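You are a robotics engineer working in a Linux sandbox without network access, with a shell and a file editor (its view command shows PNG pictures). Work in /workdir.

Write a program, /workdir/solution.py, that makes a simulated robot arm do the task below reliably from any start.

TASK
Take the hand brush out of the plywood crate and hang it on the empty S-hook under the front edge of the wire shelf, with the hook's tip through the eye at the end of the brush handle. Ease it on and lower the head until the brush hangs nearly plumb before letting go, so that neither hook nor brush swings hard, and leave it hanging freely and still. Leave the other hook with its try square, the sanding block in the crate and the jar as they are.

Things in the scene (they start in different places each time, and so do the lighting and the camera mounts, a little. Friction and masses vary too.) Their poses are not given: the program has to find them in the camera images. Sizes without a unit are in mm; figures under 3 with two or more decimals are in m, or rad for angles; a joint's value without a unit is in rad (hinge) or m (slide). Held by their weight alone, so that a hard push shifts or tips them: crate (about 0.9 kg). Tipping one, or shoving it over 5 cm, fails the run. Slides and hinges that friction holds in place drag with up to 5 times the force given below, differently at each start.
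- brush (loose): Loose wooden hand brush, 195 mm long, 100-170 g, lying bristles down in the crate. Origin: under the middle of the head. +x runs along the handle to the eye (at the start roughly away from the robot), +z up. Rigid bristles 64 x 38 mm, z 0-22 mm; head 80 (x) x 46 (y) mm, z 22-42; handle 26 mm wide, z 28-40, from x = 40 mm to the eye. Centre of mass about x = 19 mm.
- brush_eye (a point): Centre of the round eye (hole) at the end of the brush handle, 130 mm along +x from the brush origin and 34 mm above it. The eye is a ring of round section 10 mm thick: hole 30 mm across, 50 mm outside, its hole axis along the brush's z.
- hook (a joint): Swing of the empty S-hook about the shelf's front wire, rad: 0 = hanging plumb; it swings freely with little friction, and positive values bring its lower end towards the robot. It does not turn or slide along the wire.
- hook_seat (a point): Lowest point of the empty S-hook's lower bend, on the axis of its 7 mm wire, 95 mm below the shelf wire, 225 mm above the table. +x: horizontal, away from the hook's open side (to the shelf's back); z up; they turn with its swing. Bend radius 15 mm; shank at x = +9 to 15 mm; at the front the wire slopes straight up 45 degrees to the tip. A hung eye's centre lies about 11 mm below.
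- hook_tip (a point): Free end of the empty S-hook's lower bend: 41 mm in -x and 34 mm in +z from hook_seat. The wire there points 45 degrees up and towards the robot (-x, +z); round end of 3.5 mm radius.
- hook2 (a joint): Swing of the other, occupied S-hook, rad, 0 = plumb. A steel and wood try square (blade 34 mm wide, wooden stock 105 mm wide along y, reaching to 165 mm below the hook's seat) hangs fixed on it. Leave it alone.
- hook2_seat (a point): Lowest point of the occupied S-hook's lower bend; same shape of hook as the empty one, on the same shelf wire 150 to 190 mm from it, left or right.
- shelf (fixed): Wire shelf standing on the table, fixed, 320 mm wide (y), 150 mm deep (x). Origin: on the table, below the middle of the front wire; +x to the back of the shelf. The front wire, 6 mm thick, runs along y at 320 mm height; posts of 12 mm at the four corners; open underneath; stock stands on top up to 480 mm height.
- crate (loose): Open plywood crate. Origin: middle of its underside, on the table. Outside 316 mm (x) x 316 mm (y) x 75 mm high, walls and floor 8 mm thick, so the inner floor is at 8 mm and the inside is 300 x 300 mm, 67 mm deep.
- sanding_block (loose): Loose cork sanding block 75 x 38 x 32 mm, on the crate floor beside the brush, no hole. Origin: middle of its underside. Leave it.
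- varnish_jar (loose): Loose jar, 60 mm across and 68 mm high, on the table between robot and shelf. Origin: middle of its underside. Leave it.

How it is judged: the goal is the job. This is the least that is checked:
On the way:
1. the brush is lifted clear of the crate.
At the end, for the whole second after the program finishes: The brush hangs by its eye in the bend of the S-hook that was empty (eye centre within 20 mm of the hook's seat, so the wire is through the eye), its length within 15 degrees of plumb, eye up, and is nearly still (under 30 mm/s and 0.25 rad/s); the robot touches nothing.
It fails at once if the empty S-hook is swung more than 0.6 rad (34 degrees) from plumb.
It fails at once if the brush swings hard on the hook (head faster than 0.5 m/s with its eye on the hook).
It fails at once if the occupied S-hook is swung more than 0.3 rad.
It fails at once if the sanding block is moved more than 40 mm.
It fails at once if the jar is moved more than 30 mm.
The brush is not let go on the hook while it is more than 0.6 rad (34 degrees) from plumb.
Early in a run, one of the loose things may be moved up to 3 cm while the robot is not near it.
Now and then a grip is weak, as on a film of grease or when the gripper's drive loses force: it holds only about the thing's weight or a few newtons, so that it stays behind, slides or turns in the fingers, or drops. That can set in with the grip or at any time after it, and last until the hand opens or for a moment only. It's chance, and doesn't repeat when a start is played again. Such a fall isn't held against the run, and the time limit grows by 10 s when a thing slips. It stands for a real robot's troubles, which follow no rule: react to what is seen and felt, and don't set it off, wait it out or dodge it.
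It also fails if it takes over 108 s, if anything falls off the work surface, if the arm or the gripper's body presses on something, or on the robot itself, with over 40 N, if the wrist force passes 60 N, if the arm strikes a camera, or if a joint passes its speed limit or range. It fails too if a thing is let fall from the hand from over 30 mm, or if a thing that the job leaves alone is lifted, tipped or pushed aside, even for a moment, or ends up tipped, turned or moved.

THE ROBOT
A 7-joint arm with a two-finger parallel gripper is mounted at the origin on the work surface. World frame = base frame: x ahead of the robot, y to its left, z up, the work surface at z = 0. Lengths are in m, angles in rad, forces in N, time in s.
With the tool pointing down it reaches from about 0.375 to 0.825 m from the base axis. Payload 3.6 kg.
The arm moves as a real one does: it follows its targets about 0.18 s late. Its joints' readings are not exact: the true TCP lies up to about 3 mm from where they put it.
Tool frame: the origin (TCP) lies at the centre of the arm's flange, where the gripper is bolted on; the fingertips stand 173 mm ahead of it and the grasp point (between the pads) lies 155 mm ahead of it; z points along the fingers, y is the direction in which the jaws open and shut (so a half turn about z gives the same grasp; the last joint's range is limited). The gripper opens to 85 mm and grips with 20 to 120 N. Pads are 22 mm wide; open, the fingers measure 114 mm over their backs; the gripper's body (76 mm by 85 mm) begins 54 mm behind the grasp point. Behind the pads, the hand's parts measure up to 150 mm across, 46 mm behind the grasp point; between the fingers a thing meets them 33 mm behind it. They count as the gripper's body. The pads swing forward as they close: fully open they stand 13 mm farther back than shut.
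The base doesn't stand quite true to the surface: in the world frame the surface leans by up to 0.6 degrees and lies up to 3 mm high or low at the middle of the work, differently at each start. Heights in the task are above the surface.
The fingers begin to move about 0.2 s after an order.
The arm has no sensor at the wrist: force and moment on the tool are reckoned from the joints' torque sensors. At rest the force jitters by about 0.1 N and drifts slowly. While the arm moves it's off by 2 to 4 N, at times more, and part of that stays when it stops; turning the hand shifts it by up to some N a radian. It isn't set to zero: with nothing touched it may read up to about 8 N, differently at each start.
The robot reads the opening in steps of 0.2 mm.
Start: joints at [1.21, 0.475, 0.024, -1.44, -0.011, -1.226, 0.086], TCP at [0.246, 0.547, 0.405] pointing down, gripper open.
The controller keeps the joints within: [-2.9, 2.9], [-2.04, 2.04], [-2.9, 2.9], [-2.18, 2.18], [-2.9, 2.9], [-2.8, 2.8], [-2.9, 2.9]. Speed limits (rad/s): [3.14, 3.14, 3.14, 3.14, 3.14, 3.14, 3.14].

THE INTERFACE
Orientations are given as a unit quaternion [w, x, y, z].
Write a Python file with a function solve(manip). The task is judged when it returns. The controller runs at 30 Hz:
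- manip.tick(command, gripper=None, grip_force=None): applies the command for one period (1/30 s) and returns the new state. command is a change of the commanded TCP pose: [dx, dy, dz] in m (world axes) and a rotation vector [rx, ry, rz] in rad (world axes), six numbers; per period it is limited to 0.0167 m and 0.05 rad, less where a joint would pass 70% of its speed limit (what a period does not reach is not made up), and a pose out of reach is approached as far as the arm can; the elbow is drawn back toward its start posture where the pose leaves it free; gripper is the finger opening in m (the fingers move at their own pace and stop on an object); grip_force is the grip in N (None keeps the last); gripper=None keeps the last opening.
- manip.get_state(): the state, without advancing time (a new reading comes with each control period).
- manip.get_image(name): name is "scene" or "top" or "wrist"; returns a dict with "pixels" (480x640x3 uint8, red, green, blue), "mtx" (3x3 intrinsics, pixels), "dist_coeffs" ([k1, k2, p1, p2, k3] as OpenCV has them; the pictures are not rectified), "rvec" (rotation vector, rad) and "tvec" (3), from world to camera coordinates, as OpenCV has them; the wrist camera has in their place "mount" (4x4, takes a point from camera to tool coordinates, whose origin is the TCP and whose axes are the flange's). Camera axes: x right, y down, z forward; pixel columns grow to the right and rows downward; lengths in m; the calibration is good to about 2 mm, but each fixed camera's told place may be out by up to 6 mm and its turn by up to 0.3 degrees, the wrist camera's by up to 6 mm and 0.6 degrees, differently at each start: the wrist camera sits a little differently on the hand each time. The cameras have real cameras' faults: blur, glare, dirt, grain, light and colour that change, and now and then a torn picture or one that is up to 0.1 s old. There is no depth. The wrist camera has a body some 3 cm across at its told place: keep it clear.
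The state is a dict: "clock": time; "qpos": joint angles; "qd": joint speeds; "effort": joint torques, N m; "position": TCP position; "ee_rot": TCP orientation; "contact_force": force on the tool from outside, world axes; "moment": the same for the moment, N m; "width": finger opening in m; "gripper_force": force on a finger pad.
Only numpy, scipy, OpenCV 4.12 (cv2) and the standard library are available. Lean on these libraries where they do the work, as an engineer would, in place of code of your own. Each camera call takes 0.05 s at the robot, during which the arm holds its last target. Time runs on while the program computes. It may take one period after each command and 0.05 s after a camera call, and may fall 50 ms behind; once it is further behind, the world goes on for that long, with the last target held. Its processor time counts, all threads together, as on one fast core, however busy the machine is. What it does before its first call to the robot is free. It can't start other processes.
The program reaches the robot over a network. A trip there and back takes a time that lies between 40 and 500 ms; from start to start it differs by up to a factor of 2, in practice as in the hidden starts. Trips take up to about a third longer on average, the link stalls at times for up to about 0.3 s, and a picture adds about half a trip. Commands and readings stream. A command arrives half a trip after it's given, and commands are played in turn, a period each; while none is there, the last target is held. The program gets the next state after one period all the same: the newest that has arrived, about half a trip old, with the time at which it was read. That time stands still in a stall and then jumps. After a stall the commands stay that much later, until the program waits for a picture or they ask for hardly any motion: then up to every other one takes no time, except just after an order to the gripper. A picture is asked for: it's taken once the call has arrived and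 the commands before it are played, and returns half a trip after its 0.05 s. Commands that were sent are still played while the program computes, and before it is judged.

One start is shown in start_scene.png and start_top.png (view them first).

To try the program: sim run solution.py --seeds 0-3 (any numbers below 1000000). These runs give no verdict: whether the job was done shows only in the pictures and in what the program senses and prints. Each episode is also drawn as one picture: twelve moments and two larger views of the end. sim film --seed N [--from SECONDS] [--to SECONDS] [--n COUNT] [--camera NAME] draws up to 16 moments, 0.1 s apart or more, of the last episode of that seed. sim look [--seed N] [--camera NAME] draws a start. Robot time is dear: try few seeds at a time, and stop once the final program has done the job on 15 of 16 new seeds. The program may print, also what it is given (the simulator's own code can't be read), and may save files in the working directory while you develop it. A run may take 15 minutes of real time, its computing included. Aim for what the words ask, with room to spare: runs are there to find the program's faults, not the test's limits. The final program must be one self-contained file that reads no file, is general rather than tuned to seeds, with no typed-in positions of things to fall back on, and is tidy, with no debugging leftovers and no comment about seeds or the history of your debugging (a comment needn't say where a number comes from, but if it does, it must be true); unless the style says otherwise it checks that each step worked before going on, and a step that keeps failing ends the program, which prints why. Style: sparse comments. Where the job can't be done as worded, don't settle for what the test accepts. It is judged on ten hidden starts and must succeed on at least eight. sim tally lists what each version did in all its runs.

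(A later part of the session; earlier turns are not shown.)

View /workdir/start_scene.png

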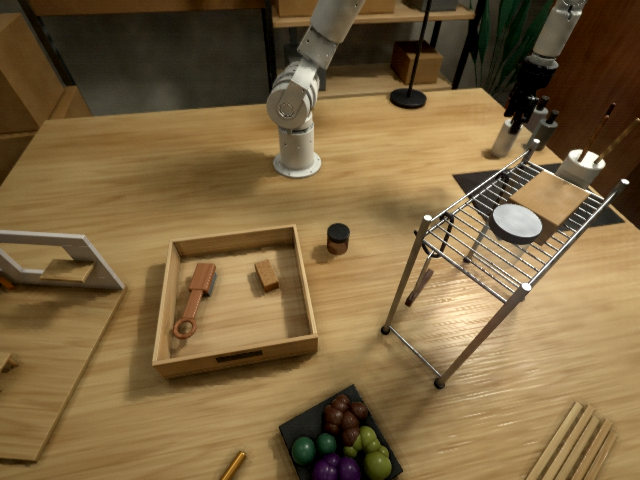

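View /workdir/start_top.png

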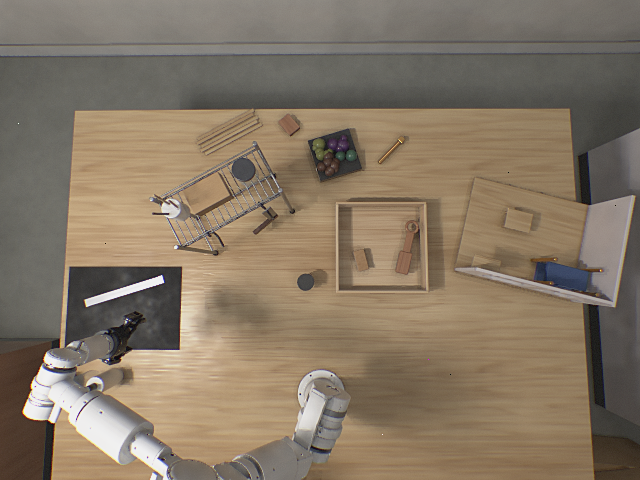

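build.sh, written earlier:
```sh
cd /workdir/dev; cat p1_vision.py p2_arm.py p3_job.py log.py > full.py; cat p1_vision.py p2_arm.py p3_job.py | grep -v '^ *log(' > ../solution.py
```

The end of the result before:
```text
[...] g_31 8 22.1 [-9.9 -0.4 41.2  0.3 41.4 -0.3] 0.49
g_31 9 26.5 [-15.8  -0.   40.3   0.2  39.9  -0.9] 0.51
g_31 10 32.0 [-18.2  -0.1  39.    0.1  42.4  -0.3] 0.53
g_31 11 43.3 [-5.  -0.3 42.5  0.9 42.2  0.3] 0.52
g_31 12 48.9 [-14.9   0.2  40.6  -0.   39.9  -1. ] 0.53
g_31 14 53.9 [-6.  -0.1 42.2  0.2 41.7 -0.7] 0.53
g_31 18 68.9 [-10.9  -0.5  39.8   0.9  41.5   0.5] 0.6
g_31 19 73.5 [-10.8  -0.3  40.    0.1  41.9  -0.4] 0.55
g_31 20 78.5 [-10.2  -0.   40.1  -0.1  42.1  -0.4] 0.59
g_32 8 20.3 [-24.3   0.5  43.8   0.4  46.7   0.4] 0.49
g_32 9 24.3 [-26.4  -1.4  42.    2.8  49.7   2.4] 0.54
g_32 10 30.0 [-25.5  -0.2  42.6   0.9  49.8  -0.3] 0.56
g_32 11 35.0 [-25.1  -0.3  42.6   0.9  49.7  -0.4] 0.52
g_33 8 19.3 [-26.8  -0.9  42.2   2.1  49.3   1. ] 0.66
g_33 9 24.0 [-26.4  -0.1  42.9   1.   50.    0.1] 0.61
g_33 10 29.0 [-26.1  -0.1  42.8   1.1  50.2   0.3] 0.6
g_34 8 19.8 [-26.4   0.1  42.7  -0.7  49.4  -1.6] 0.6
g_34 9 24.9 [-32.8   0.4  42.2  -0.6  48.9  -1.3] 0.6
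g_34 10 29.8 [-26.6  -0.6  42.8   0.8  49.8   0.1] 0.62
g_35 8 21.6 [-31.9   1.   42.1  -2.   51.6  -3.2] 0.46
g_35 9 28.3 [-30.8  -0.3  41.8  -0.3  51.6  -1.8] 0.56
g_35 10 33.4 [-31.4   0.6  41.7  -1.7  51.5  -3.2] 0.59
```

```bash
cd /workdir/dev; cat > t33.py <<'E'
from v import *
import pickle
D={(n,i):(View(im,tool(s),m),h) for n,i,im,s,m,h in pickle.load(open('../data/held.p','rb'))}
if __name__=='__main__':
  L=[]
  for k in [('a_1',8),('b_9',9),('e_19',19),('g_33',9),('c_16',25),('g_35',9)]:
    v,h=D[k];T=fit_held(v,h)[0]
    a=cv2.resize(v.pixels[120:380,260:520],None,fx=2.5,fy=2.5,interpolation=cv2.INTER_CUBIC)
    p,n=BRUSH.silhouette(inv(v.T@T)[:3,3])
    for u in v.project(p,v.T@T): cv2.circle(a,tuple((((u+.5-(260,120))*2.5-.5)*16).round().astype(int)),20,(0,200,255),-1,cv2.LINE_AA,4)
    L.append(a)
  tile(L,3,'a.png')
E
python3 t33.py
```

View /workdir/pics/a.png

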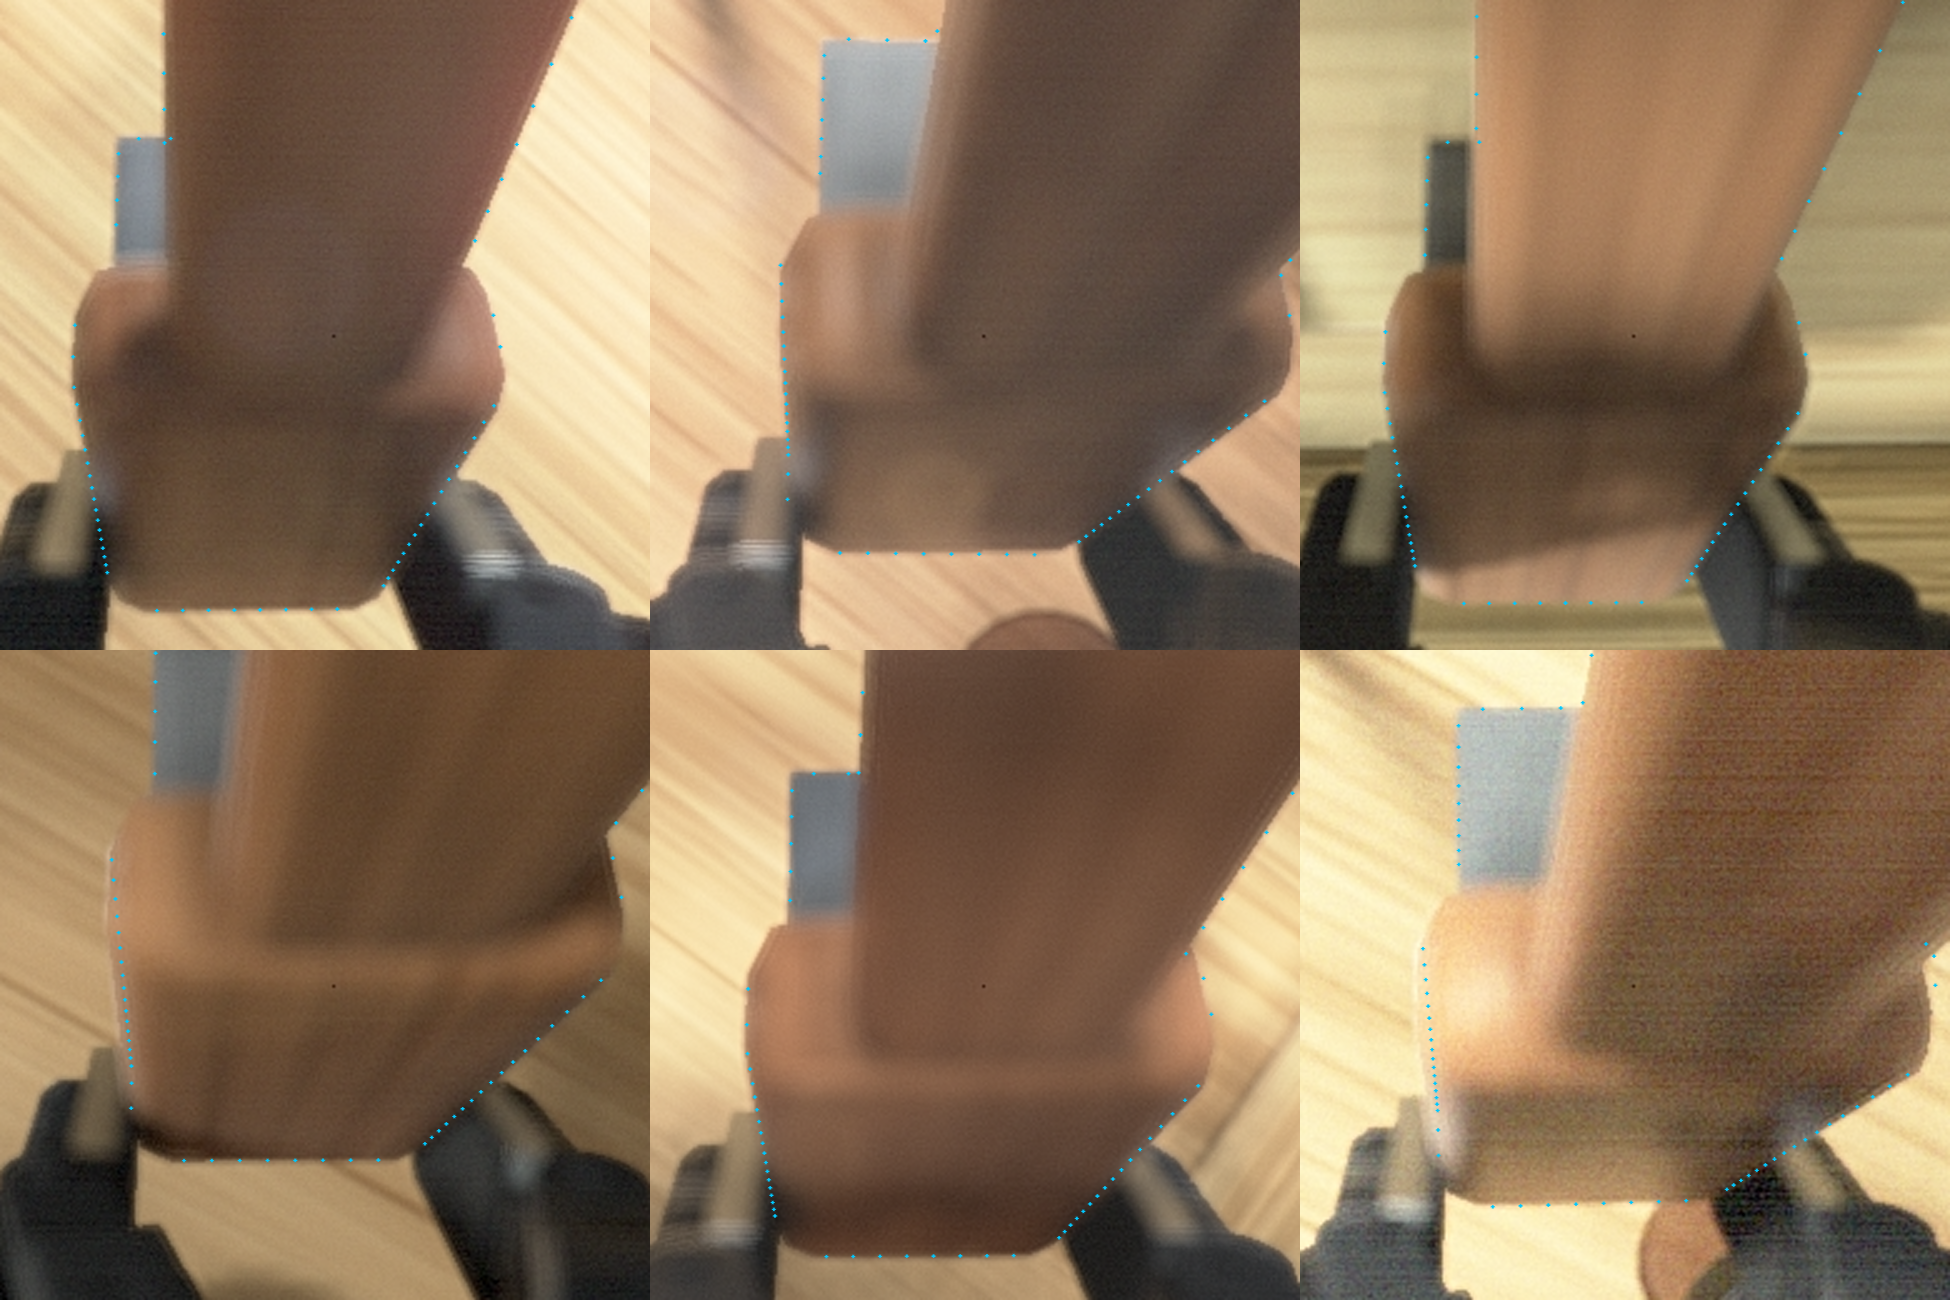

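```bash
cd /workdir/dev; python3 - <<'E'
from ed import ed
ed('p1_vision.py','np.zeros((len(p), 6)), np.full','np.zeros_like(p), np.full',
'''def box(lo, hi, radius, gap=.004):
    lo, hi, axes, rows = np.add(lo, radius), np.subtract(hi, radius), np.eye(3), []
    for k in range(3):
        i, j = (k + 1) % 3, (k + 2) % 3
        n = max(2, round((hi[k] - lo[k]) / gap))
        along = lo[k] + (np.arange(n) + .5) / n * (hi[k] - lo[k])
        for (a, sa), (b, sb), c in product(((lo[i], -1), (hi[i], 1)), ((lo[j], -1), (hi[j], 1)), along):
            rows.append(np.r_[a * axes[i] + b * axes[j] + c * axes[k], axes[k], sa * axes[i], sb * axes[j], radius])
    return np.array(rows)
''','''def box(lo, hi, radius, gap=.004):
    lo, hi, axes, rows = np.add(lo, radius), np.subtract(hi, radius), np.eye(3), []
    for k, n in enumerate(np.maximum(2, np.round((hi - lo) / gap))):
        i, j = (k + 1) % 3, (k + 2) % 3
        along = lo[k] + (np.arange(n) + .5) / n * (hi[k] - lo[k])
        for (a, sa), (b, sb), c in product(((lo[i], -1), (hi[i], 1)), ((lo[j], -1), (hi[j], 1)), along):
            rows.append(np.r_[a * axes[i] + b * axes[j] + c * axes[k], axes[k], sa * axes[i] + sb * axes[j], radius])
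    return np.array(rows)


def box_corners(lo, hi, radius):
    """A box's rounded corners, sampled for a view along x."""
    return np.array([np.r_[np.where(np.greater(s, 0), hi, lo) - radius * np.array(s), 0, -b * s[2] * s[1], a, s, radius]
                     for s in product((-1, 1), repeat=3) for a, b, _ in arc(1, 9, 81, 5)])
''',
'''    """Samples of rounded edges, a row each: centre, tangent, two face normals, radius."""

    def __init__(self, parts, solids=(), dark=False):
        self.rows, self.solids, self.dark = np.vstack(parts * 2), np.array(solids), dark
''','''    """Samples of rounded edges, a row each: centre, tangent, signs of the outward direction, radius.

    An edge is hidden behind any of the solids, and lost in front of it unless that solid is `contrasting`.
    """

    def __init__(self, parts, solids=(), contrasting=None, dark=False):
        self.rows, self.solids, self.contrasting, self.dark = np.vstack(parts * 2), solids, contrasting, dark
''',
'''        keep = ((n * r[:, 6:9]).sum(1) >= 0) & ((n * r[:, 9:12]).sum(1) >= 0)
        p, n = (r[:, :3] + n * r[:, 12:])[keep], n[keep]
''','''        keep = (n * r[:, 6:9] >= 0).all(1)
        p, n = (r[:, :3] + n * r[:, 9:])[keep], n[keep]
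''',
'''        for lo, hi in self.solids:
            a, b = (lo + .001 - eye) / ray, (hi - .001 - eye) / ray
            keep = np.minimum(a, b).max(1) > np.maximum(a, b).min(1)
''','''        for lo, hi in self.solids:
            a, b = (lo - eye + .001) / ray, (hi - eye - .001) / ray
            enters, leaves = np.minimum(a, b).max(1), np.maximum(a, b).min(1)
            keep = (enters > leaves) | ((enters > 1) & ((lo, hi) == self.contrasting))
''',
'[0, 1, 2, 12]]','[0, 1, 2, 9]]',
'BRUSH_BALLS = ','''# From the hand the brush is seen nearly end-on, and only its crosswise edges tell how far away it is.
CLOSE_BRUSH = Shape([box(*HEAD, .006, (.006, .0015, .0012)), box_corners(*HEAD, .006), *WOODEN_PARTS[1:],
                     box(*BRISTLES, .0002, (.006, .0008, .003))], [HEAD, HANDLE, NECK, BRISTLES], BRISTLES)
BRUSH_BALLS = ''',
'fit_shape(BRUSH, [view], lambda x, v: inv(v.mount) @ slipped','fit_shape(CLOSE_BRUSH, [view], lambda x, v: inv(v.mount) @ slipped')
E
sh build.sh; sed -i 's/p,n=BRUSH/p,n=CLOSE_BRUSH/' t33.py; python3 t33.py
cat > t34.py <<'E'
from t33 import *
t=time.time();c=0
for k,(v,h) in D.items():
    fs=[fit_held(v,h@shift(s,0,s*.2)) for s in (-.012,-.006,0,.006,.012)];c+=5
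    print(k,' '.join('%6.1f/%.2f'%(sh(inv(f[0])@v.tool@GRASP_POINT)[0],f[1]) for f in fs))
print((time.time()-t)/c)
E
python3 t34.py
```

View /workdir/pics/a.png

```text
('a_0', 7)  -13.2/0.48  -20.8/0.44  -24.4/0.54  -24.3/0.54  -31.8/0.43
('a_0', 8)  -22.4/0.53  -22.6/0.55  -23.3/0.52  -32.2/0.48  -40.0/0.44
('a_0', 9)   -8.6/0.44  -21.8/0.55  -22.2/0.59  -22.3/0.62  -22.5/0.60
('a_0', 11)   -8.1/0.44  -21.8/0.54  -22.2/0.57  -22.3/0.60  -22.7/0.57
('a_1', 7)  -11.1/0.69  -11.2/0.68  -11.4/0.68  -20.1/0.60  -33.4/0.49
('a_1', 8)    0.7/0.53  -11.2/0.72  -11.5/0.72  -11.6/0.72  -11.7/0.70
('a_1', 9)   -9.8/0.62   -9.9/0.59  -10.4/0.66  -10.6/0.65  -13.7/0.58
('a_1', 11)  -10.0/0.62  -10.7/0.68  -10.9/0.68  -11.1/0.66  -13.1/0.59
('a_2', 7)  -18.1/0.48  -24.4/0.44  -31.7/0.49  -31.7/0.49  -32.5/0.52
('a_2', 8)  -25.5/0.43  -31.5/0.54  -31.3/0.56  -31.6/0.55  -32.0/0.60
('a_2', 9)  -20.7/0.46  -31.2/0.63  -31.1/0.60  -31.4/0.62  -31.6/0.62
('a_2', 10)  -21.6/0.45  -31.1/0.64  -31.2/0.62  -31.3/0.63  -31.6/0.63
('a_3', 7)  -24.5/0.58  -25.7/0.50  -25.8/0.56  -26.0/0.55  -26.0/0.55
('a_3', 8)  -21.0/0.47  -25.0/0.56  -24.9/0.60  -25.0/0.60  -35.6/0.42
('a_3', 9)  -21.3/0.47  -24.6/0.59  -24.6/0.60  -24.7/0.66  -38.4/0.48
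('a_3', 10)  -23.7/0.50  -24.7/0.57  -24.6/0.57  -24.8/0.57  -32.8/0.46
('a_4', 7)   -9.9/0.51  -19.8/0.59  -20.1/0.60  -20.4/0.62  -20.5/0.62
('a_4', 8)  -15.9/0.50  -19.2/0.60  -19.3/0.61  -19.3/0.62  -19.4/0.61
('a_4', 9)  -17.1/0.56  -19.3/0.57  -19.2/0.63  -25.6/0.44  -37.7/0.50
('a_4', 10)  -15.3/0.57  -19.3/0.59  -19.3/0.65  -26.3/0.53  -40.9/0.50
('a_5', 7)   -1.0/0.49  -11.5/0.58  -11.5/0.58  -11.5/0.57  -11.7/0.55
('a_5', 8)   -9.8/0.64  -11.2/0.65  -11.1/0.65  -11.3/0.66  -11.4/0.60
('a_5', 9)  -10.4/0.63  -10.3/0.63  -10.6/0.62  -10.9/0.57  -29.3/0.48
('a_5', 10)  -10.3/0.54  -10.5/0.62  -10.5/0.62  -11.8/0.61  -12.0/0.56
('a_6', 7)  -19.3/0.51  -22.1/0.52  -27.4/0.58  -32.4/0.54  -38.6/0.51
('a_6', 8)  -15.4/0.43  -26.7/0.57  -27.3/0.56  -27.3/0.58  -36.0/0.54
('a_6', 9)  -17.8/0.46  -25.8/0.52  -27.4/0.55  -26.6/0.54  -27.1/0.55
('a_6', 10)  -14.2/0.46  -25.7/0.59  -27.4/0.57  -27.2/0.56  -34.3/0.50
('a_7', 7)  -11.3/0.49  -19.5/0.52  -20.7/0.56  -20.8/0.57  -21.0/0.56
('a_7', 8)   -6.6/0.50  -19.1/0.65  -19.2/0.65  -19.2/0.65  -19.5/0.62
('a_7', 9)  -15.0/0.54  -18.8/0.66  -18.8/0.66  -18.9/0.67  -19.1/0.66
('a_7', 10)  -18.3/0.57  -19.1/0.67  -19.0/0.67  -19.1/0.68  -19.3/0.67
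('b_10', 8)  -16.7/0.60  -16.8/0.61  -16.9/0.63  -17.2/0.62  -35.2/0.41
('b_10', 9)  -15.8/0.69  -15.8/0.69  -25.0/0.59  -16.1/0.66  -39.9/0.46
('b_10', 10)  -15.4/0.61  -15.7/0.68  -15.7/0.69  -15.8/0.69  -16.0/0.65
('b_8', 12)  -15.5/0.39  -25.9/0.48  -26.2/0.51  -26.7/0.50  -35.1/0.40
('b_8', 13)  -21.5/0.49  -25.6/0.60  -25.7/0.62  -25.7/0.60  -25.9/0.64
('b_8', 14)  -13.2/0.46  -25.5/0.59  -25.6/0.60  -25.6/0.61  -26.0/0.59
('b_9', 8)  -13.7/0.44  -25.4/0.53  -25.6/0.55  -25.5/0.56  -34.1/0.47
('b_9', 9)  -15.2/0.43  -24.5/0.58  -24.9/0.59  -25.3/0.59  -34.9/0.52
('b_9', 10)  -13.6/0.48  -23.7/0.57  -24.0/0.57  -25.3/0.58  -34.2/0.54
('c_11', 13)   -6.9/0.51  -16.3/0.56  -16.4/0.57  -16.6/0.56  -16.3/0.56
('c_11', 14)   -3.4/0.47  -15.6/0.58  -15.7/0.59  -16.0/0.61  -16.2/0.56
('c_11', 15)   -2.0/0.49  -15.9/0.62  -15.9/0.64  -16.0/0.65  -30.5/0.49
('c_12', 8)  -16.3/0.46  -29.7/0.56  -29.8/0.56  -29.9/0.56  -30.5/0.57
('c_12', 13)  -16.6/0.52  -30.1/0.60  -30.2/0.61  -30.3/0.64  -38.2/0.52
('c_12', 14)  -30.1/0.61  -30.2/0.59  -30.0/0.64  -30.2/0.64  -32.4/0.61
('c_12', 15)  -14.3/0.49  -29.3/0.60  -30.0/0.63  -30.1/0.61  -30.3/0.61
('c_13', 8)   -4.9/0.46  -16.0/0.44  -16.0/0.48  -16.2/0.47  -24.0/0.42
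('c_13', 9)  -13.5/0.51  -14.5/0.56  -14.9/0.61  -14.9/0.61  -15.3/0.57
('c_14', 8)  -20.7/0.40  -30.7/0.49  -31.0/0.49  -31.2/0.49  -38.0/0.47
('c_14', 9)  -16.5/0.41  -19.0/0.38  -27.6/0.37  -34.7/0.39  -43.0/0.38
('c_14', 10)  -17.6/0.43  -19.7/0.41  -29.7/0.37  -37.8/0.38  -42.9/0.39
('c_15', 8)   -1.6/0.48  -11.7/0.52  -11.8/0.52  -11.9/0.53  -12.0/0.51
('c_15', 9)  -11.2/0.67  -11.3/0.67  -11.4/0.67  -11.4/0.68  -20.6/0.53
('c_15', 10)  -11.1/0.68  -11.1/0.69  -19.8/0.58  -19.9/0.58  -29.6/0.48
('c_16', 8)  -10.8/0.48  -16.4/0.63  -16.5/0.70  -16.7/0.66  -32.0/0.48
('c_16', 24)  -16.1/0.65  -16.2/0.66  -16.3/0.67  -16.4/0.67  -30.4/0.44
('c_16', 25)  -16.4/0.71  -16.2/0.72  -16.2/0.71  -16.2/0.71  -24.8/0.61
('c_16', 26)  -14.6/0.61  -16.0/0.68  -16.3/0.67  -16.5/0.62  -37.8/0.52
('d_14', 14)  -21.0/0.39  -26.3/0.41  -32.1/0.41  -32.1/0.43  -46.9/0.35
('d_14', 15)  -22.0/0.50  -31.8/0.56  -31.9/0.57  -31.9/0.58  -42.3/0.48
('d_14', 16)  -15.2/0.42  -31.3/0.48  -31.3/0.59  -31.4/0.60  -41.9/0.46
('d_17', 8)  -18.8/0.53  -22.4/0.55  -22.4/0.58  -22.6/0.59  -22.7/0.57
('d_18', 8)   -4.4/0.49   -9.1/0.57   -9.3/0.57   -9.4/0.56   -9.5/0.55
('d_18', 9)   -7.9/0.62   -8.1/0.62   -8.3/0.60  -20.6/0.54  -32.5/0.45
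('d_18', 10)   -2.0/0.60   -2.5/0.60   -2.9/0.56  -12.8/0.55  -27.9/0.45
('e_17', 8)  -15.2/0.45  -22.2/0.55  -22.2/0.58  -22.4/0.60  -29.2/0.50
('e_17', 19)  -12.7/0.44  -24.5/0.56  -24.4/0.59  -24.7/0.56  -31.1/0.48
('e_17', 20)  -19.4/0.47  -23.2/0.59  -23.5/0.62  -23.7/0.62  -23.9/0.62
('e_17', 21)  -19.5/0.49  -23.1/0.56  -23.3/0.58  -23.4/0.58  -37.7/0.42
('e_19', 19)   -9.2/0.66   -9.6/0.67   -9.6/0.66   -9.7/0.67   -9.8/0.67
('e_19', 20)   -5.7/0.53   -9.3/0.69   -9.2/0.69   -9.4/0.70   -9.6/0.71
('e_19', 21)   -5.6/0.55   -9.3/0.63   -9.4/0.64   -9.4/0.64   -9.7/0.64
('e_20', 16)  -30.0/0.54  -30.9/0.50  -30.9/0.52  -31.0/0.51  -40.1/0.36
('e_20', 17)  -15.7/0.43  -30.2/0.52  -30.4/0.53  -30.5/0.55  -31.1/0.57
('e_20', 18)  -16.6/0.46  -29.4/0.50  -29.9/0.56  -30.1/0.58  -30.4/0.56
('f_21', 16)   -0.6/0.50  -11.0/0.59  -10.8/0.62  -10.7/0.62  -10.8/0.63
('f_21', 17)  -10.1/0.61  -10.4/0.67  -10.6/0.64  -29.0/0.41  -31.8/0.43
('f_21', 18)  -10.1/0.55  -10.3/0.53  -10.2/0.58  -10.5/0.59  -10.7/0.55
('g_30', 13)  -20.2/0.50  -29.4/0.53  -29.5/0.53  -29.7/0.56  -45.6/0.43
('g_30', 14)  -15.3/0.46  -28.2/0.56  -28.6/0.59  -28.6/0.59  -28.9/0.64
('g_30', 15)  -14.2/0.50  -28.3/0.53  -28.6/0.58  -28.5/0.62  -29.0/0.64
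('g_31', 8)   -4.1/0.59   -4.5/0.60   -4.6/0.61  -12.3/0.50  -23.1/0.41
('g_31', 9)   -3.6/0.59   -4.0/0.56   -4.5/0.54  -24.8/0.46  -30.4/0.44
('g_31', 10)   -3.4/0.59   -5.3/0.55  -17.8/0.51  -29.9/0.46  -32.4/0.50
('g_31', 11)   -1.9/0.54   -2.6/0.52   -4.4/0.53   -4.2/0.50   -5.0/0.48
('g_31', 12)   -4.2/0.59   -4.4/0.58   -4.2/0.55  -27.2/0.46  -27.3/0.44
('g_31', 14)    2.0/0.46   -5.2/0.54   -5.2/0.55   -5.5/0.56   -5.7/0.53
('g_31', 18)    2.2/0.48   -9.3/0.55  -10.1/0.58  -10.6/0.60  -10.6/0.56
('g_31', 19)   -4.9/0.49   -9.1/0.54   -9.4/0.57  -10.3/0.57  -10.9/0.55
('g_31', 20)   -8.5/0.54   -9.4/0.59   -9.4/0.59   -9.7/0.59  -24.7/0.49
('g_32', 8)  -12.5/0.38  -18.0/0.46  -27.7/0.52  -27.7/0.55  -27.7/0.54
('g_32', 9)  -16.2/0.47  -25.7/0.50  -25.5/0.56  -25.5/0.57  -33.5/0.43
('g_32', 10)  -23.5/0.54  -24.1/0.59  -24.1/0.57  -24.5/0.58  -24.8/0.56
('g_32', 11)  -13.2/0.40  -23.9/0.53  -23.8/0.51  -24.1/0.53  -24.8/0.50
('g_33', 8)  -16.1/0.49  -26.6/0.57  -26.6/0.59  -26.6/0.61  -33.7/0.53
('g_33', 9)  -12.3/0.46  -25.8/0.63  -25.6/0.61  -25.8/0.61  -26.1/0.61
('g_33', 10)  -14.0/0.46  -25.8/0.60  -25.7/0.60  -25.7/0.61  -36.7/0.49
('g_34', 8)  -15.5/0.46  -26.0/0.55  -26.3/0.56  -26.4/0.53  -27.0/0.54
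('g_34', 9)  -25.3/0.60  -25.6/0.60  -25.8/0.58  -26.0/0.59  -42.3/0.43
('g_34', 10)  -12.4/0.48  -26.2/0.58  -26.1/0.59  -26.3/0.61  -40.2/0.49
('g_35', 8)  -18.2/0.42  -30.7/0.43  -30.9/0.46  -31.6/0.44  -36.9/0.33
('g_35', 9)  -15.2/0.48  -30.0/0.55  -29.9/0.58  -30.2/0.57  -31.1/0.57
('g_35', 10)  -17.1/0.51  -29.9/0.58  -30.0/0.60  -30.4/0.59  -43.1/0.50
0.013057023002987816
```

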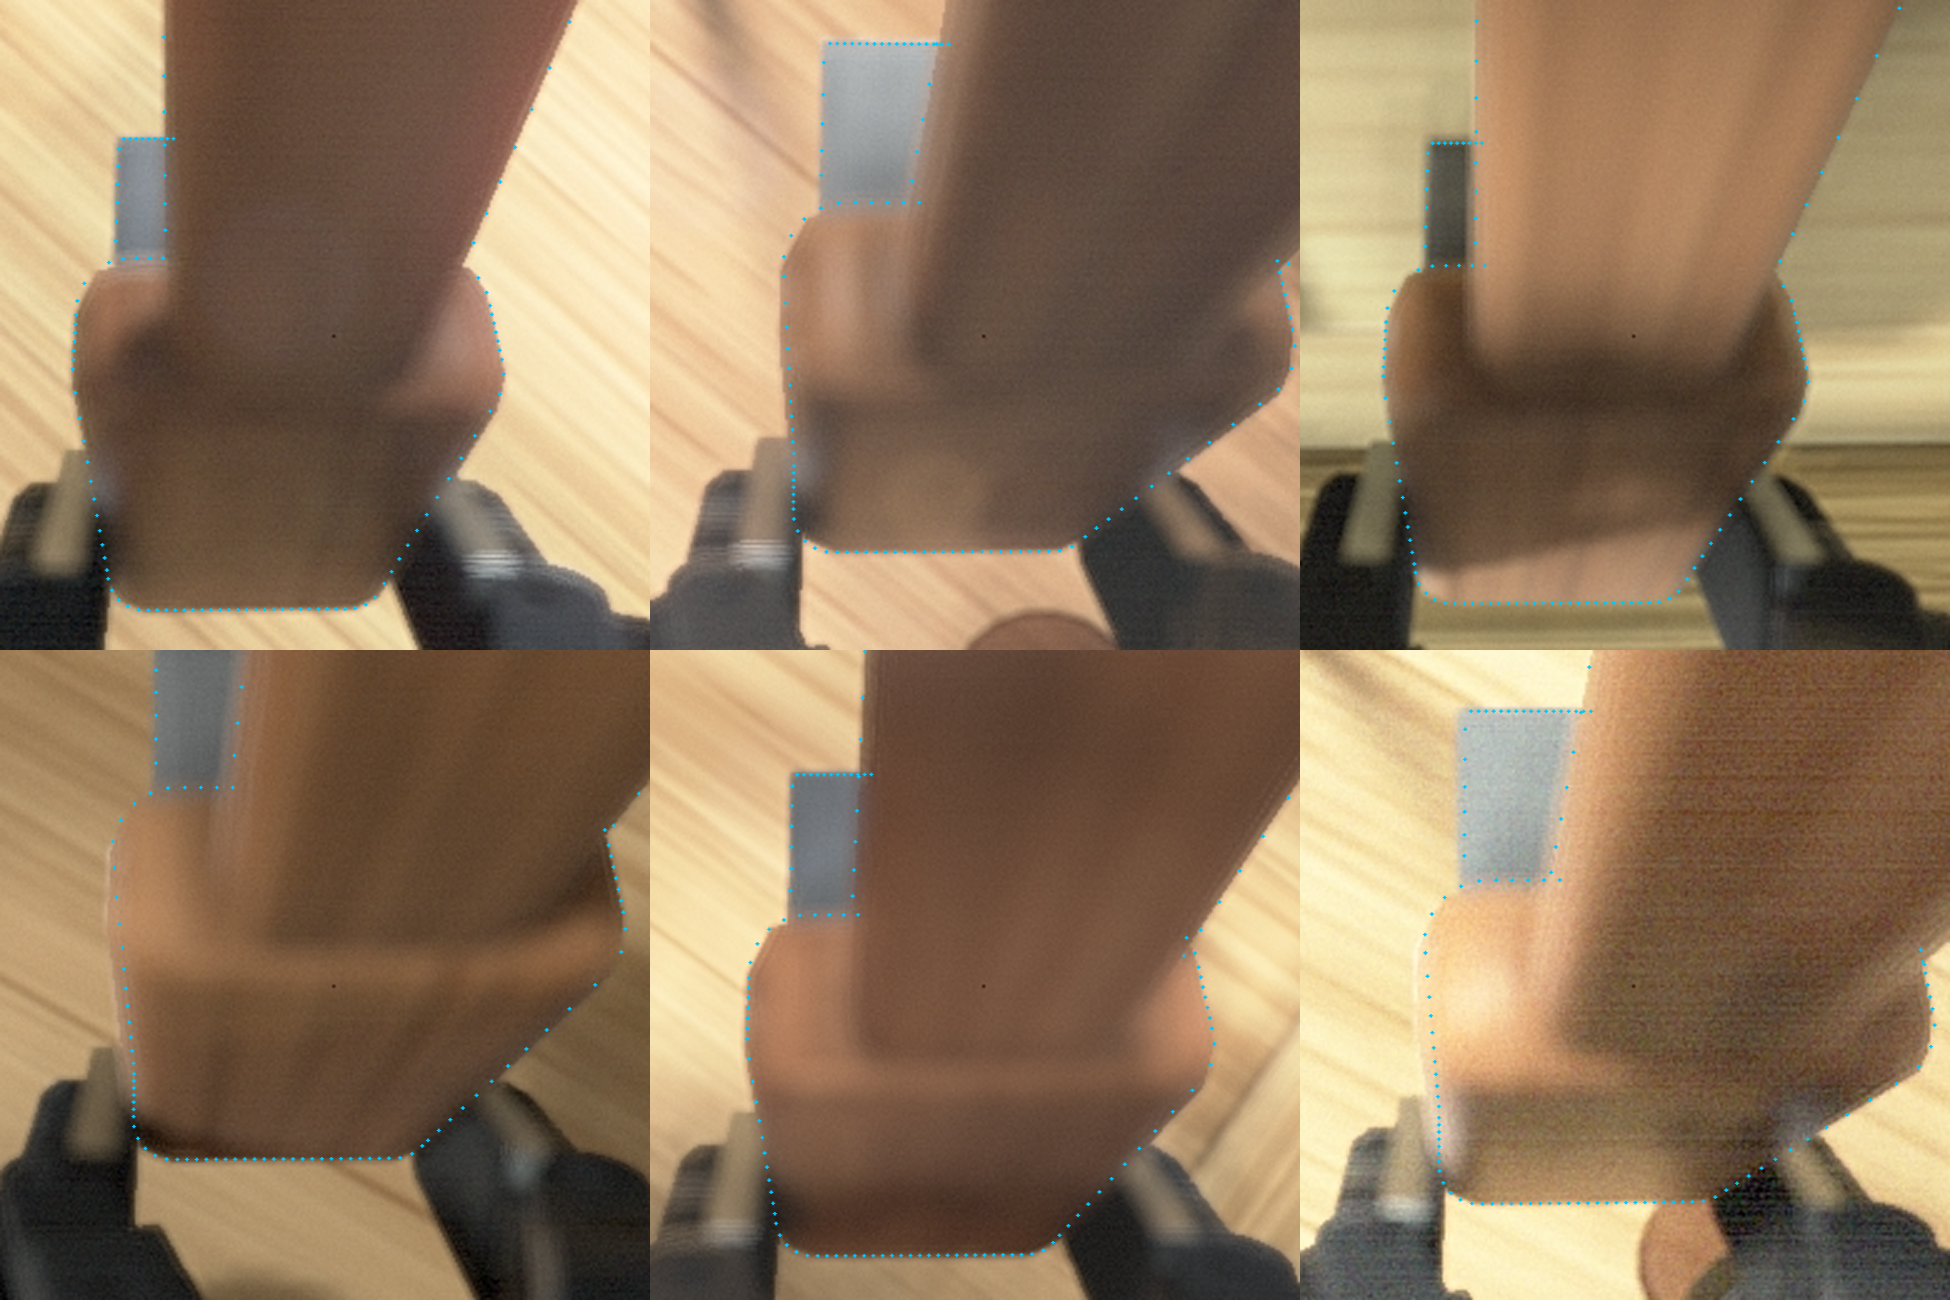

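```bash
cd /workdir/dev; cat > t35.py <<'E'
from t33 import *
import full
def best(v,h):
    fs=[fit_held(v,h@shift(s,0,s*.2)) for s in (-.012,-.006,0,.006,.012)]
    f=max(fs,key=lambda f:f[1]);X=lambda f:sh(inv(f[0])@v.tool@GRASP_POINT)[0]
    other=max([g[1] for g in fs if abs(X(g)-X(f))>3.5]+[.3])
    return f,f[1]-other
for r,zl,hr in ((.006,.022,.003),(.007,.022,.003),(.008,.022,.003),(.006,.023,.003),(.005,.0235,.003),(.006,.023,.004),(.006,.023,.002)):
    H=((-.04,-.023,zl),HEAD[1])
    full.CLOSE_BRUSH=Shape([box(*H,r,(.006,.0015,.0012)),box_corners(*H,r),box(*HANDLE,hr),WOODEN_PARTS[2],box(*BRISTLES,.0002,(.006,.0008,.003))],[HEAD,HANDLE,NECK,BRISTLES],BRISTLES)
    R={k:best(*x) for k,x in D.items() if k[0]!='c_14'}
    q=np.array([(f[1],m) for f,m in R.values()]);C={k:apply(inv(D[k][0].tool)@f[0],CROWN)*1e3 for k,(f,m) in R.items()}
    d=np.array([C[k]-C[k[0],k[1]+1] for k in C if (k[0],k[1]+1) in C and k[0]!='d_18'])
    print(r,zl,hr,q.mean(0),np.percentile(q,5,axis=0),d.std(0),abs(d).max(0))
E
python3 t35.py
```

```text
0.006 0.022 0.003 [0.606 0.145] [0.526 0.04 ] [1.371 0.82  1.387] [9.514 4.494 6.396]
0.007 0.022 0.003 [0.603 0.088] [0.513 0.025] [1.535 0.434 1.222] [8.576 1.938 5.232]
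0.008 0.022 0.003 [0.618 0.087] [0.508 0.015] [2.739 0.437 2.811] [11.179  1.39  10.288]
0.006 0.023 0.003 [0.614 0.137] [0.541 0.05 ] [1.108 0.403 0.917] [8.465 1.375 5.345]
0.005 0.0235 0.003 [0.598 0.136] [0.522 0.043] [1.197 0.385 0.966] [8.974 1.235 5.826]
0.006 0.023 0.004 [0.619 0.157] [0.534 0.048] [1.26  0.39  1.051] [9.042 0.985 5.974]
0.006 0.023 0.002 [0.593 0.111] [0.508 0.031] [1.527 0.618 1.389] [8.779 2.079 6.246]
```

```bash
cd /workdir/dev; python3 - <<'E'
from ed import ed
ed('p1_vision.py','''CLOSE_BRUSH = Shape([box(*HEAD, .006, (.006, .0015, .0012)), box_corners(*HEAD, .006), *WOODEN_PARTS[1:],
                     box(*BRISTLES, .0002, (.006, .0008, .003))], [HEAD, HANDLE, NECK, BRISTLES], BRISTLES)
''','''BEVELLED_HEAD = ((-.040, -.023, .023), HEAD[1], .006)
CLOSE_BRUSH = Shape([box(*BEVELLED_HEAD, (.006, .0015, .0012)), box_corners(*BEVELLED_HEAD), box(*HANDLE, .004), RING,
                     box(*BRISTLES, .0002, (.006, .0008, .003))], [HEAD, HANDLE, NECK, BRISTLES], BRISTLES)
''','''WOODEN_PARTS = [box(*HEAD, .006), box(*HANDLE, .003), wire(EYE + arc(.020, -175, 175, 30), .005)]''',
'''RING = wire(EYE + arc(.020, -175, 175, 30), .005)
WOODEN_PARTS = [box(*HEAD, .006), box(*HANDLE, .003), RING]''',
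'''slipped(x * (1, 0, 1, 0, 1, 0)) @ held
''','''slipped(x * (1, 0, 1, 0, 1, 0)) @ held


def best_slide(fit):
    """The best of the fits started at several places along the brush, where it has false optima."""
    return max(((fit(shift(s, 0, s / 5)), s) for s in np.linspace(-.012, .012, 7)),
               key=lambda found: found[0][1] - 2 * abs(found[1]))[0]


def measure_held(view, held):
    return fit_held(view, best_slide(lambda slide: fit_held(view, held @ slide))[2])
''')
E
sh build.sh; cat > t36.py <<'E'
from t33 import *
last=None
for k,(v,h) in D.items():
    if last is None or last[0]!=(k[0],k[1]-1):
        t=sh(inv(h)@GRASP_POINT@DOWN)[4]+.6;t=min((42,45,48,50,52),key=lambda a:abs(a-t));h=hanging_grasp(t*DEG);c0=apply(h,CROWN);print('\n',k,t,end=' ')
        d=rec(k[0]);nm,im,s,_=d['im'][k[1]-1]
        if nm=='wrist' and s['width']>.05:
            w=View(im,tool(s),v.mount);b=shift(z=-.013 if k[0][0]!='a' else 0)@v.tool@h
            i0=max(i for i,(c,g,s2) in enumerate(d['st']) if g==0 and s2['clock']<d['im'][k[1]][2]['clock']);tl=tool(d['st'][i0+12][2]);b=tl@h
            sg=(.003,.003,.003,.005,.005,.015)
            for f in (fit_pose(BRUSH,[w],b,sg,MIDDLE),best_slide(lambda S:fit_pose(CLOSE_BRUSH,[w],b@S,sg,MIDDLE))):
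                print('near',((apply(inv(b)@f[0],CROWN)-CROWN)*1e3).round(1),round(f[1],2),end=' ')
        H=h
    else: h=last[1]
    f=measure_held(v,h);last=k,f[2]
    print('|',((apply(inv(v.tool@H)@f[0],CROWN)-CROWN)*1e3).round(1),round(f[1],2),end=' ')
E
python3 t36.py
```

```text

 ('a_0', 7) 48 near [ 1.  -0.6  0.1] 0.75 near [ 0.1 -0.4 -0.3] 0.71 | [ 1.5 -3.7 -0.1] 0.53 | [ 0.4 -3.9  0.4] 0.56 | [-0.2 -3.7  0.8] 0.59 
 ('a_0', 11) 48 | [-0.2 -3.9  1.2] 0.58 
 ('a_1', 7) 42 near [ 0.7  0.4 -0.1] 0.77 near [1.8 0.2 0.2] 0.75 | [ 2.1 -0.6 -1.5] 0.71 | [ 1.9 -0.4 -0.9] 0.75 | [ 2.1 -0.4 -0.4] 0.68 
 ('a_1', 11) 42 | [ 1.8 -0.4 -0.3] 0.69 
 ('a_2', 7) 52 near [ 1.4  0.8 -0.5] 0.65 near [ 1.   0.7 -1.1] 0.69 | [ 1.8 -1.4 -0.5] 0.52 | [ 1.2 -1.6 -0.1] 0.6 | [ 0.7 -1.3  0.4] 0.62 | [ 0.7 -1.3  0.6] 0.63 
 ('a_3', 7) 48 near [ 1.6  0.7 -0.6] 0.59 near [ 0.7  0.6 -0.8] 0.55 | [ 3.1 -1.2  2.3] 0.52 | [ 2.6 -1.1  2. ] 0.59 | [ 2.3 -0.9  2.5] 0.61 | [ 2.4 -1.   2.6] 0.58 
 ('a_4', 7) 42 near [ 4.5 -1.3  2.6] 0.5 near [ 7.2 -2.7 -3. ] 0.46 | [10.9  1.   0.8] 0.6 | [10.4  0.2 -0.5] 0.61 | [10.3  0.5  0.3] 0.61 | [10.2  0.3  0.3] 0.64 
 ('a_5', 7) 42 near [1.8 0.3 0.4] 0.73 near [2.  0.3 0.6] 0.71 | [ 2.2 -0.1  1. ] 0.57 | [1.9 0.  1.9] 0.68 | [2.2 0.1 2.4] 0.64 | [2.3 0.1 2.8] 0.61 
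 ('a_6', 7) 50 near [-1.4  0.4 -1.1] 0.63 near [ 0.3  0.5 -1.9] 0.62 | [ 0.5 -3.7 -3.5] 0.58 | [-0.  -3.4 -2.3] 0.63 | [-0.1 -3.5 -2.4] 0.58 | [-0.1 -3.4 -2.2] 0.62 
 ('a_7', 7) 45 near [3.7 0.3 0.1] 0.67 near [ 4.1  0.3 -0.2] 0.58 | [ 4.2 -1.   2.7] 0.52 | [ 3.6 -0.9  3.1] 0.64 | [ 3.2 -0.9  3.4] 0.64 | [ 3.5 -0.9  3.7] 0.65 
 ('b_10', 8) 45 near [-0.5  0.  -2.4] 0.69 near [ 0.  -0.  -1.7] 0.64 | [ 0.5 -1.8 -1.5] 0.61 | [ 0.1 -2.2 -1.7] 0.71 | [-0.2 -2.2 -1.3] 0.69 
 ('b_8', 12) 48 near [-2.2 -0.2 -0.4] 0.51 near [ 2.4 -1.8  0.9] 0.49 | [3.7 0.4 2.6] 0.52 | [3.3 0.7 3.6] 0.64 | [3.1 0.8 4.1] 0.6 
 ('b_9', 8) 50 near [-0.4  0.2 -1.3] 0.6 near [ 0.5 -0.8 -1.3] 0.64 | [-1.5 -1.7 -1.3] 0.56 | [-1.4 -2.6 -1.7] 0.68 | [-1.3 -2.3 -0.9] 0.68 
 ('c_11', 13) 45 near [-0.8  0.1 -0.3] 0.73 near [-0.2 -0.1  0.3] 0.63 | [ 0.3 -0.3  1.5] 0.57 | [0.  0.1 2.6] 0.58 | [-0.2  0.2  3.2] 0.62 
 ('c_12', 8) 52 near [ 0.4 -0.1 -0.4] 0.78 near [ 0.3 -0.4 -0. ] 0.8 | [-0.4 -3.  -0.5] 0.58 
 ('c_12', 13) 52 near [-0.1  0.2 -0.3] 0.72 near [ 1.5 -0.2  0.1] 0.71 | [ 0.  -1.3 -0.4] 0.63 | [-0.6 -0.8  0.9] 0.66 | [-1.1 -1.2 -0.2] 0.62 
 ('c_13', 8) 45 near [-0.1  0.2 -0.7] 0.57 near [ 1.  -0.7 -0. ] 0.68 | [-0.3 -2.2 -1.7] 0.49 | [-0.9 -1.9 -0.4] 0.64 
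 ('c_14', 8) 52 near [ 0.2  0.  -0.1] 0.58 near [ 2.  -0.2  0.6] 0.68 | [ 0.3 -2.7  0.5] 0.48 | [-16.3  -4.6 -11. ] 0.38 | [-20.   -3.  -15.4] 0.42 
 ('c_15', 8) 42 near [-0.2 -0.1 -2. ] 0.59 near [ 0.6 -0.6 -1.8] 0.61 | [ 2.2 -1.3 -0.5] 0.54 | [ 1.8 -1.   0.3] 0.67 | [ 1.6 -0.7  0.7] 0.69 
 ('c_16', 8) 45 near [-0.7 -2.1  0.2] 0.78 near [-0.6 -1.9 -0.6] 0.76 | [ 0.4 -2.2  0.4] 0.71 
 ('c_16', 24) 45 near [ 0.   0.  -0.5] 0.8 near [ 0.3 -0.  -0.3] 0.77 | [ 0.3 -0.6  0.8] 0.67 | [ 0.1 -0.5  1.5] 0.71 | [ 0.1 -0.3  2.3] 0.69 
 ('d_14', 14) 52 near [ 0.3 -0.2 -0.6] 0.55 near [ 1.7 -0.1 -0.7] 0.6 | [ 1.2 -1.8 -0.2] 0.41 | [ 1.2 -1.7  0.9] 0.63 | [ 0.8 -1.4  1.7] 0.62 
 ('d_17', 8) 48 near [-0.1  0.1 -1.1] 0.75 near [-0.7  0.  -1.6] 0.7 | [-1.2 -0.9 -2.2] 0.58 
 ('d_18', 8) 42 near [-0.6 -0.  -1.6] 0.64 near [-0.2 -0.2 -0.7] 0.64 | [-0.1 -1.2  0.1] 0.56 | [-0.5 -1.2  0.7] 0.64 | [-6.  -4.4 -1.4] 0.62 
 ('e_17', 8) 48 near [-0.3 -0.  -1.2] 0.72 near [-0.8 -0.1 -1.6] 0.67 | [-1.  -1.1 -1.9] 0.58 
 ('e_17', 19) 48 near [ 2.   0.1 -1.2] 0.65 near [-2.1  0.6 -1.3] 0.64 | [ 1.3 -0.8  1.4] 0.59 | [ 1.3 -0.7  2. ] 0.63 | [ 0.9 -0.6  2.7] 0.58 
 ('e_19', 19) 42 near [-0.   0.1 -0.1] 0.7 near [ 0.2 -0.1  0. ] 0.64 | [ 0.2 -0.4  2.7] 0.65 | [ 0.7 -0.4  3.5] 0.69 | [ 0.4 -0.4  3.9] 0.62 
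 ('e_20', 16) 52 near [-0.1  0.  -0.5] 0.64 near [ 1.2 -0.3  0.3] 0.65 | [ 0.1 -2.8 -0.4] 0.53 | [-0.2 -2.5  0.4] 0.59 | [-0.5 -2.3  0.7] 0.58 
 ('f_21', 16) 42 near [ 0.1 -0.  -0.3] 0.73 near [ 0.2 -0.1 -0.9] 0.7 | [ 1.2 -0.4  0.4] 0.62 | [ 1.5 -0.2  1.2] 0.66 | [ 1.8 -0.1  1.6] 0.6 
 ('g_30', 13) 52 near [-1.2 -0.4 -0.1] 0.66 near [-0.9 -0.8  0.9] 0.69 | [-1.  -1.2  1.2] 0.55 | [-1.8 -1.1  2.2] 0.6 | [-1.6 -1.1  2.5] 0.61 
 ('g_31', 8) 42 near [ 0.7 -0.1  0.3] 0.65 near [-2.2 -0.5  1.7] 0.57 | [-4.2 -0.2  1.5] 0.6 | [-4.5 -1.1  1.3] 0.61 | [-5.  -0.9  1.7] 0.62 | [-4.8 -1.   2.2] 0.57 | [-4.3 -1.1  1.7] 0.61 
 ('g_31', 14) 42 | [-3.8 -1.2  0.9] 0.55 
 ('g_31', 18) 42 near [ 0.2 -0.1  0.5] 0.62 near [ 2.1 -0.6  1.8] 0.63 | [ 1.3 -0.7  2.2] 0.61 | [ 1.  -0.3  3.3] 0.62 | [ 0.7 -0.   3.9] 0.64 
 ('g_32', 8) 48 near [ 4.7 -1.5  0.5] 0.5 near [-2.8 -3.1 -4.6] 0.5 | [ 4.5 -1.3 -4.5] 0.55 | [ 2.9 -2.2  5.6] 0.55 | [ 2.4 -3.1  5.9] 0.6 | [ 2.3 -3.1  6. ] 0.54 
 ('g_33', 8) 50 near [ 0.6 -0.3 -0.4] 0.76 near [ 0.8 -0.4 -0.9] 0.64 | [-0.3 -2.8 -0.8] 0.61 | [-0.8 -2.1  0.9] 0.62 | [-0.9 -2.4  0.9] 0.61 
 ('g_34', 8) 50 near [-0.1 -0.1 -0.6] 0.64 near [-0.  -0.4 -1. ] 0.6 | [-1.1 -0.5 -0.4] 0.56 | [-0.7 -1.3 -0.6] 0.64 | [-0.6 -1.5 -0.5] 0.61 
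 ('g_35', 8) 52 near [-3.4  0.  -1.1] 0.45 near [ 1.3 -1.2  0.3] 0.49 | [ 0.4 -2.8 -0.4] 0.44 | [-0.1 -2.5  0.2] 0.58 | [-0.1 -2.4  0.7] 0.59
```

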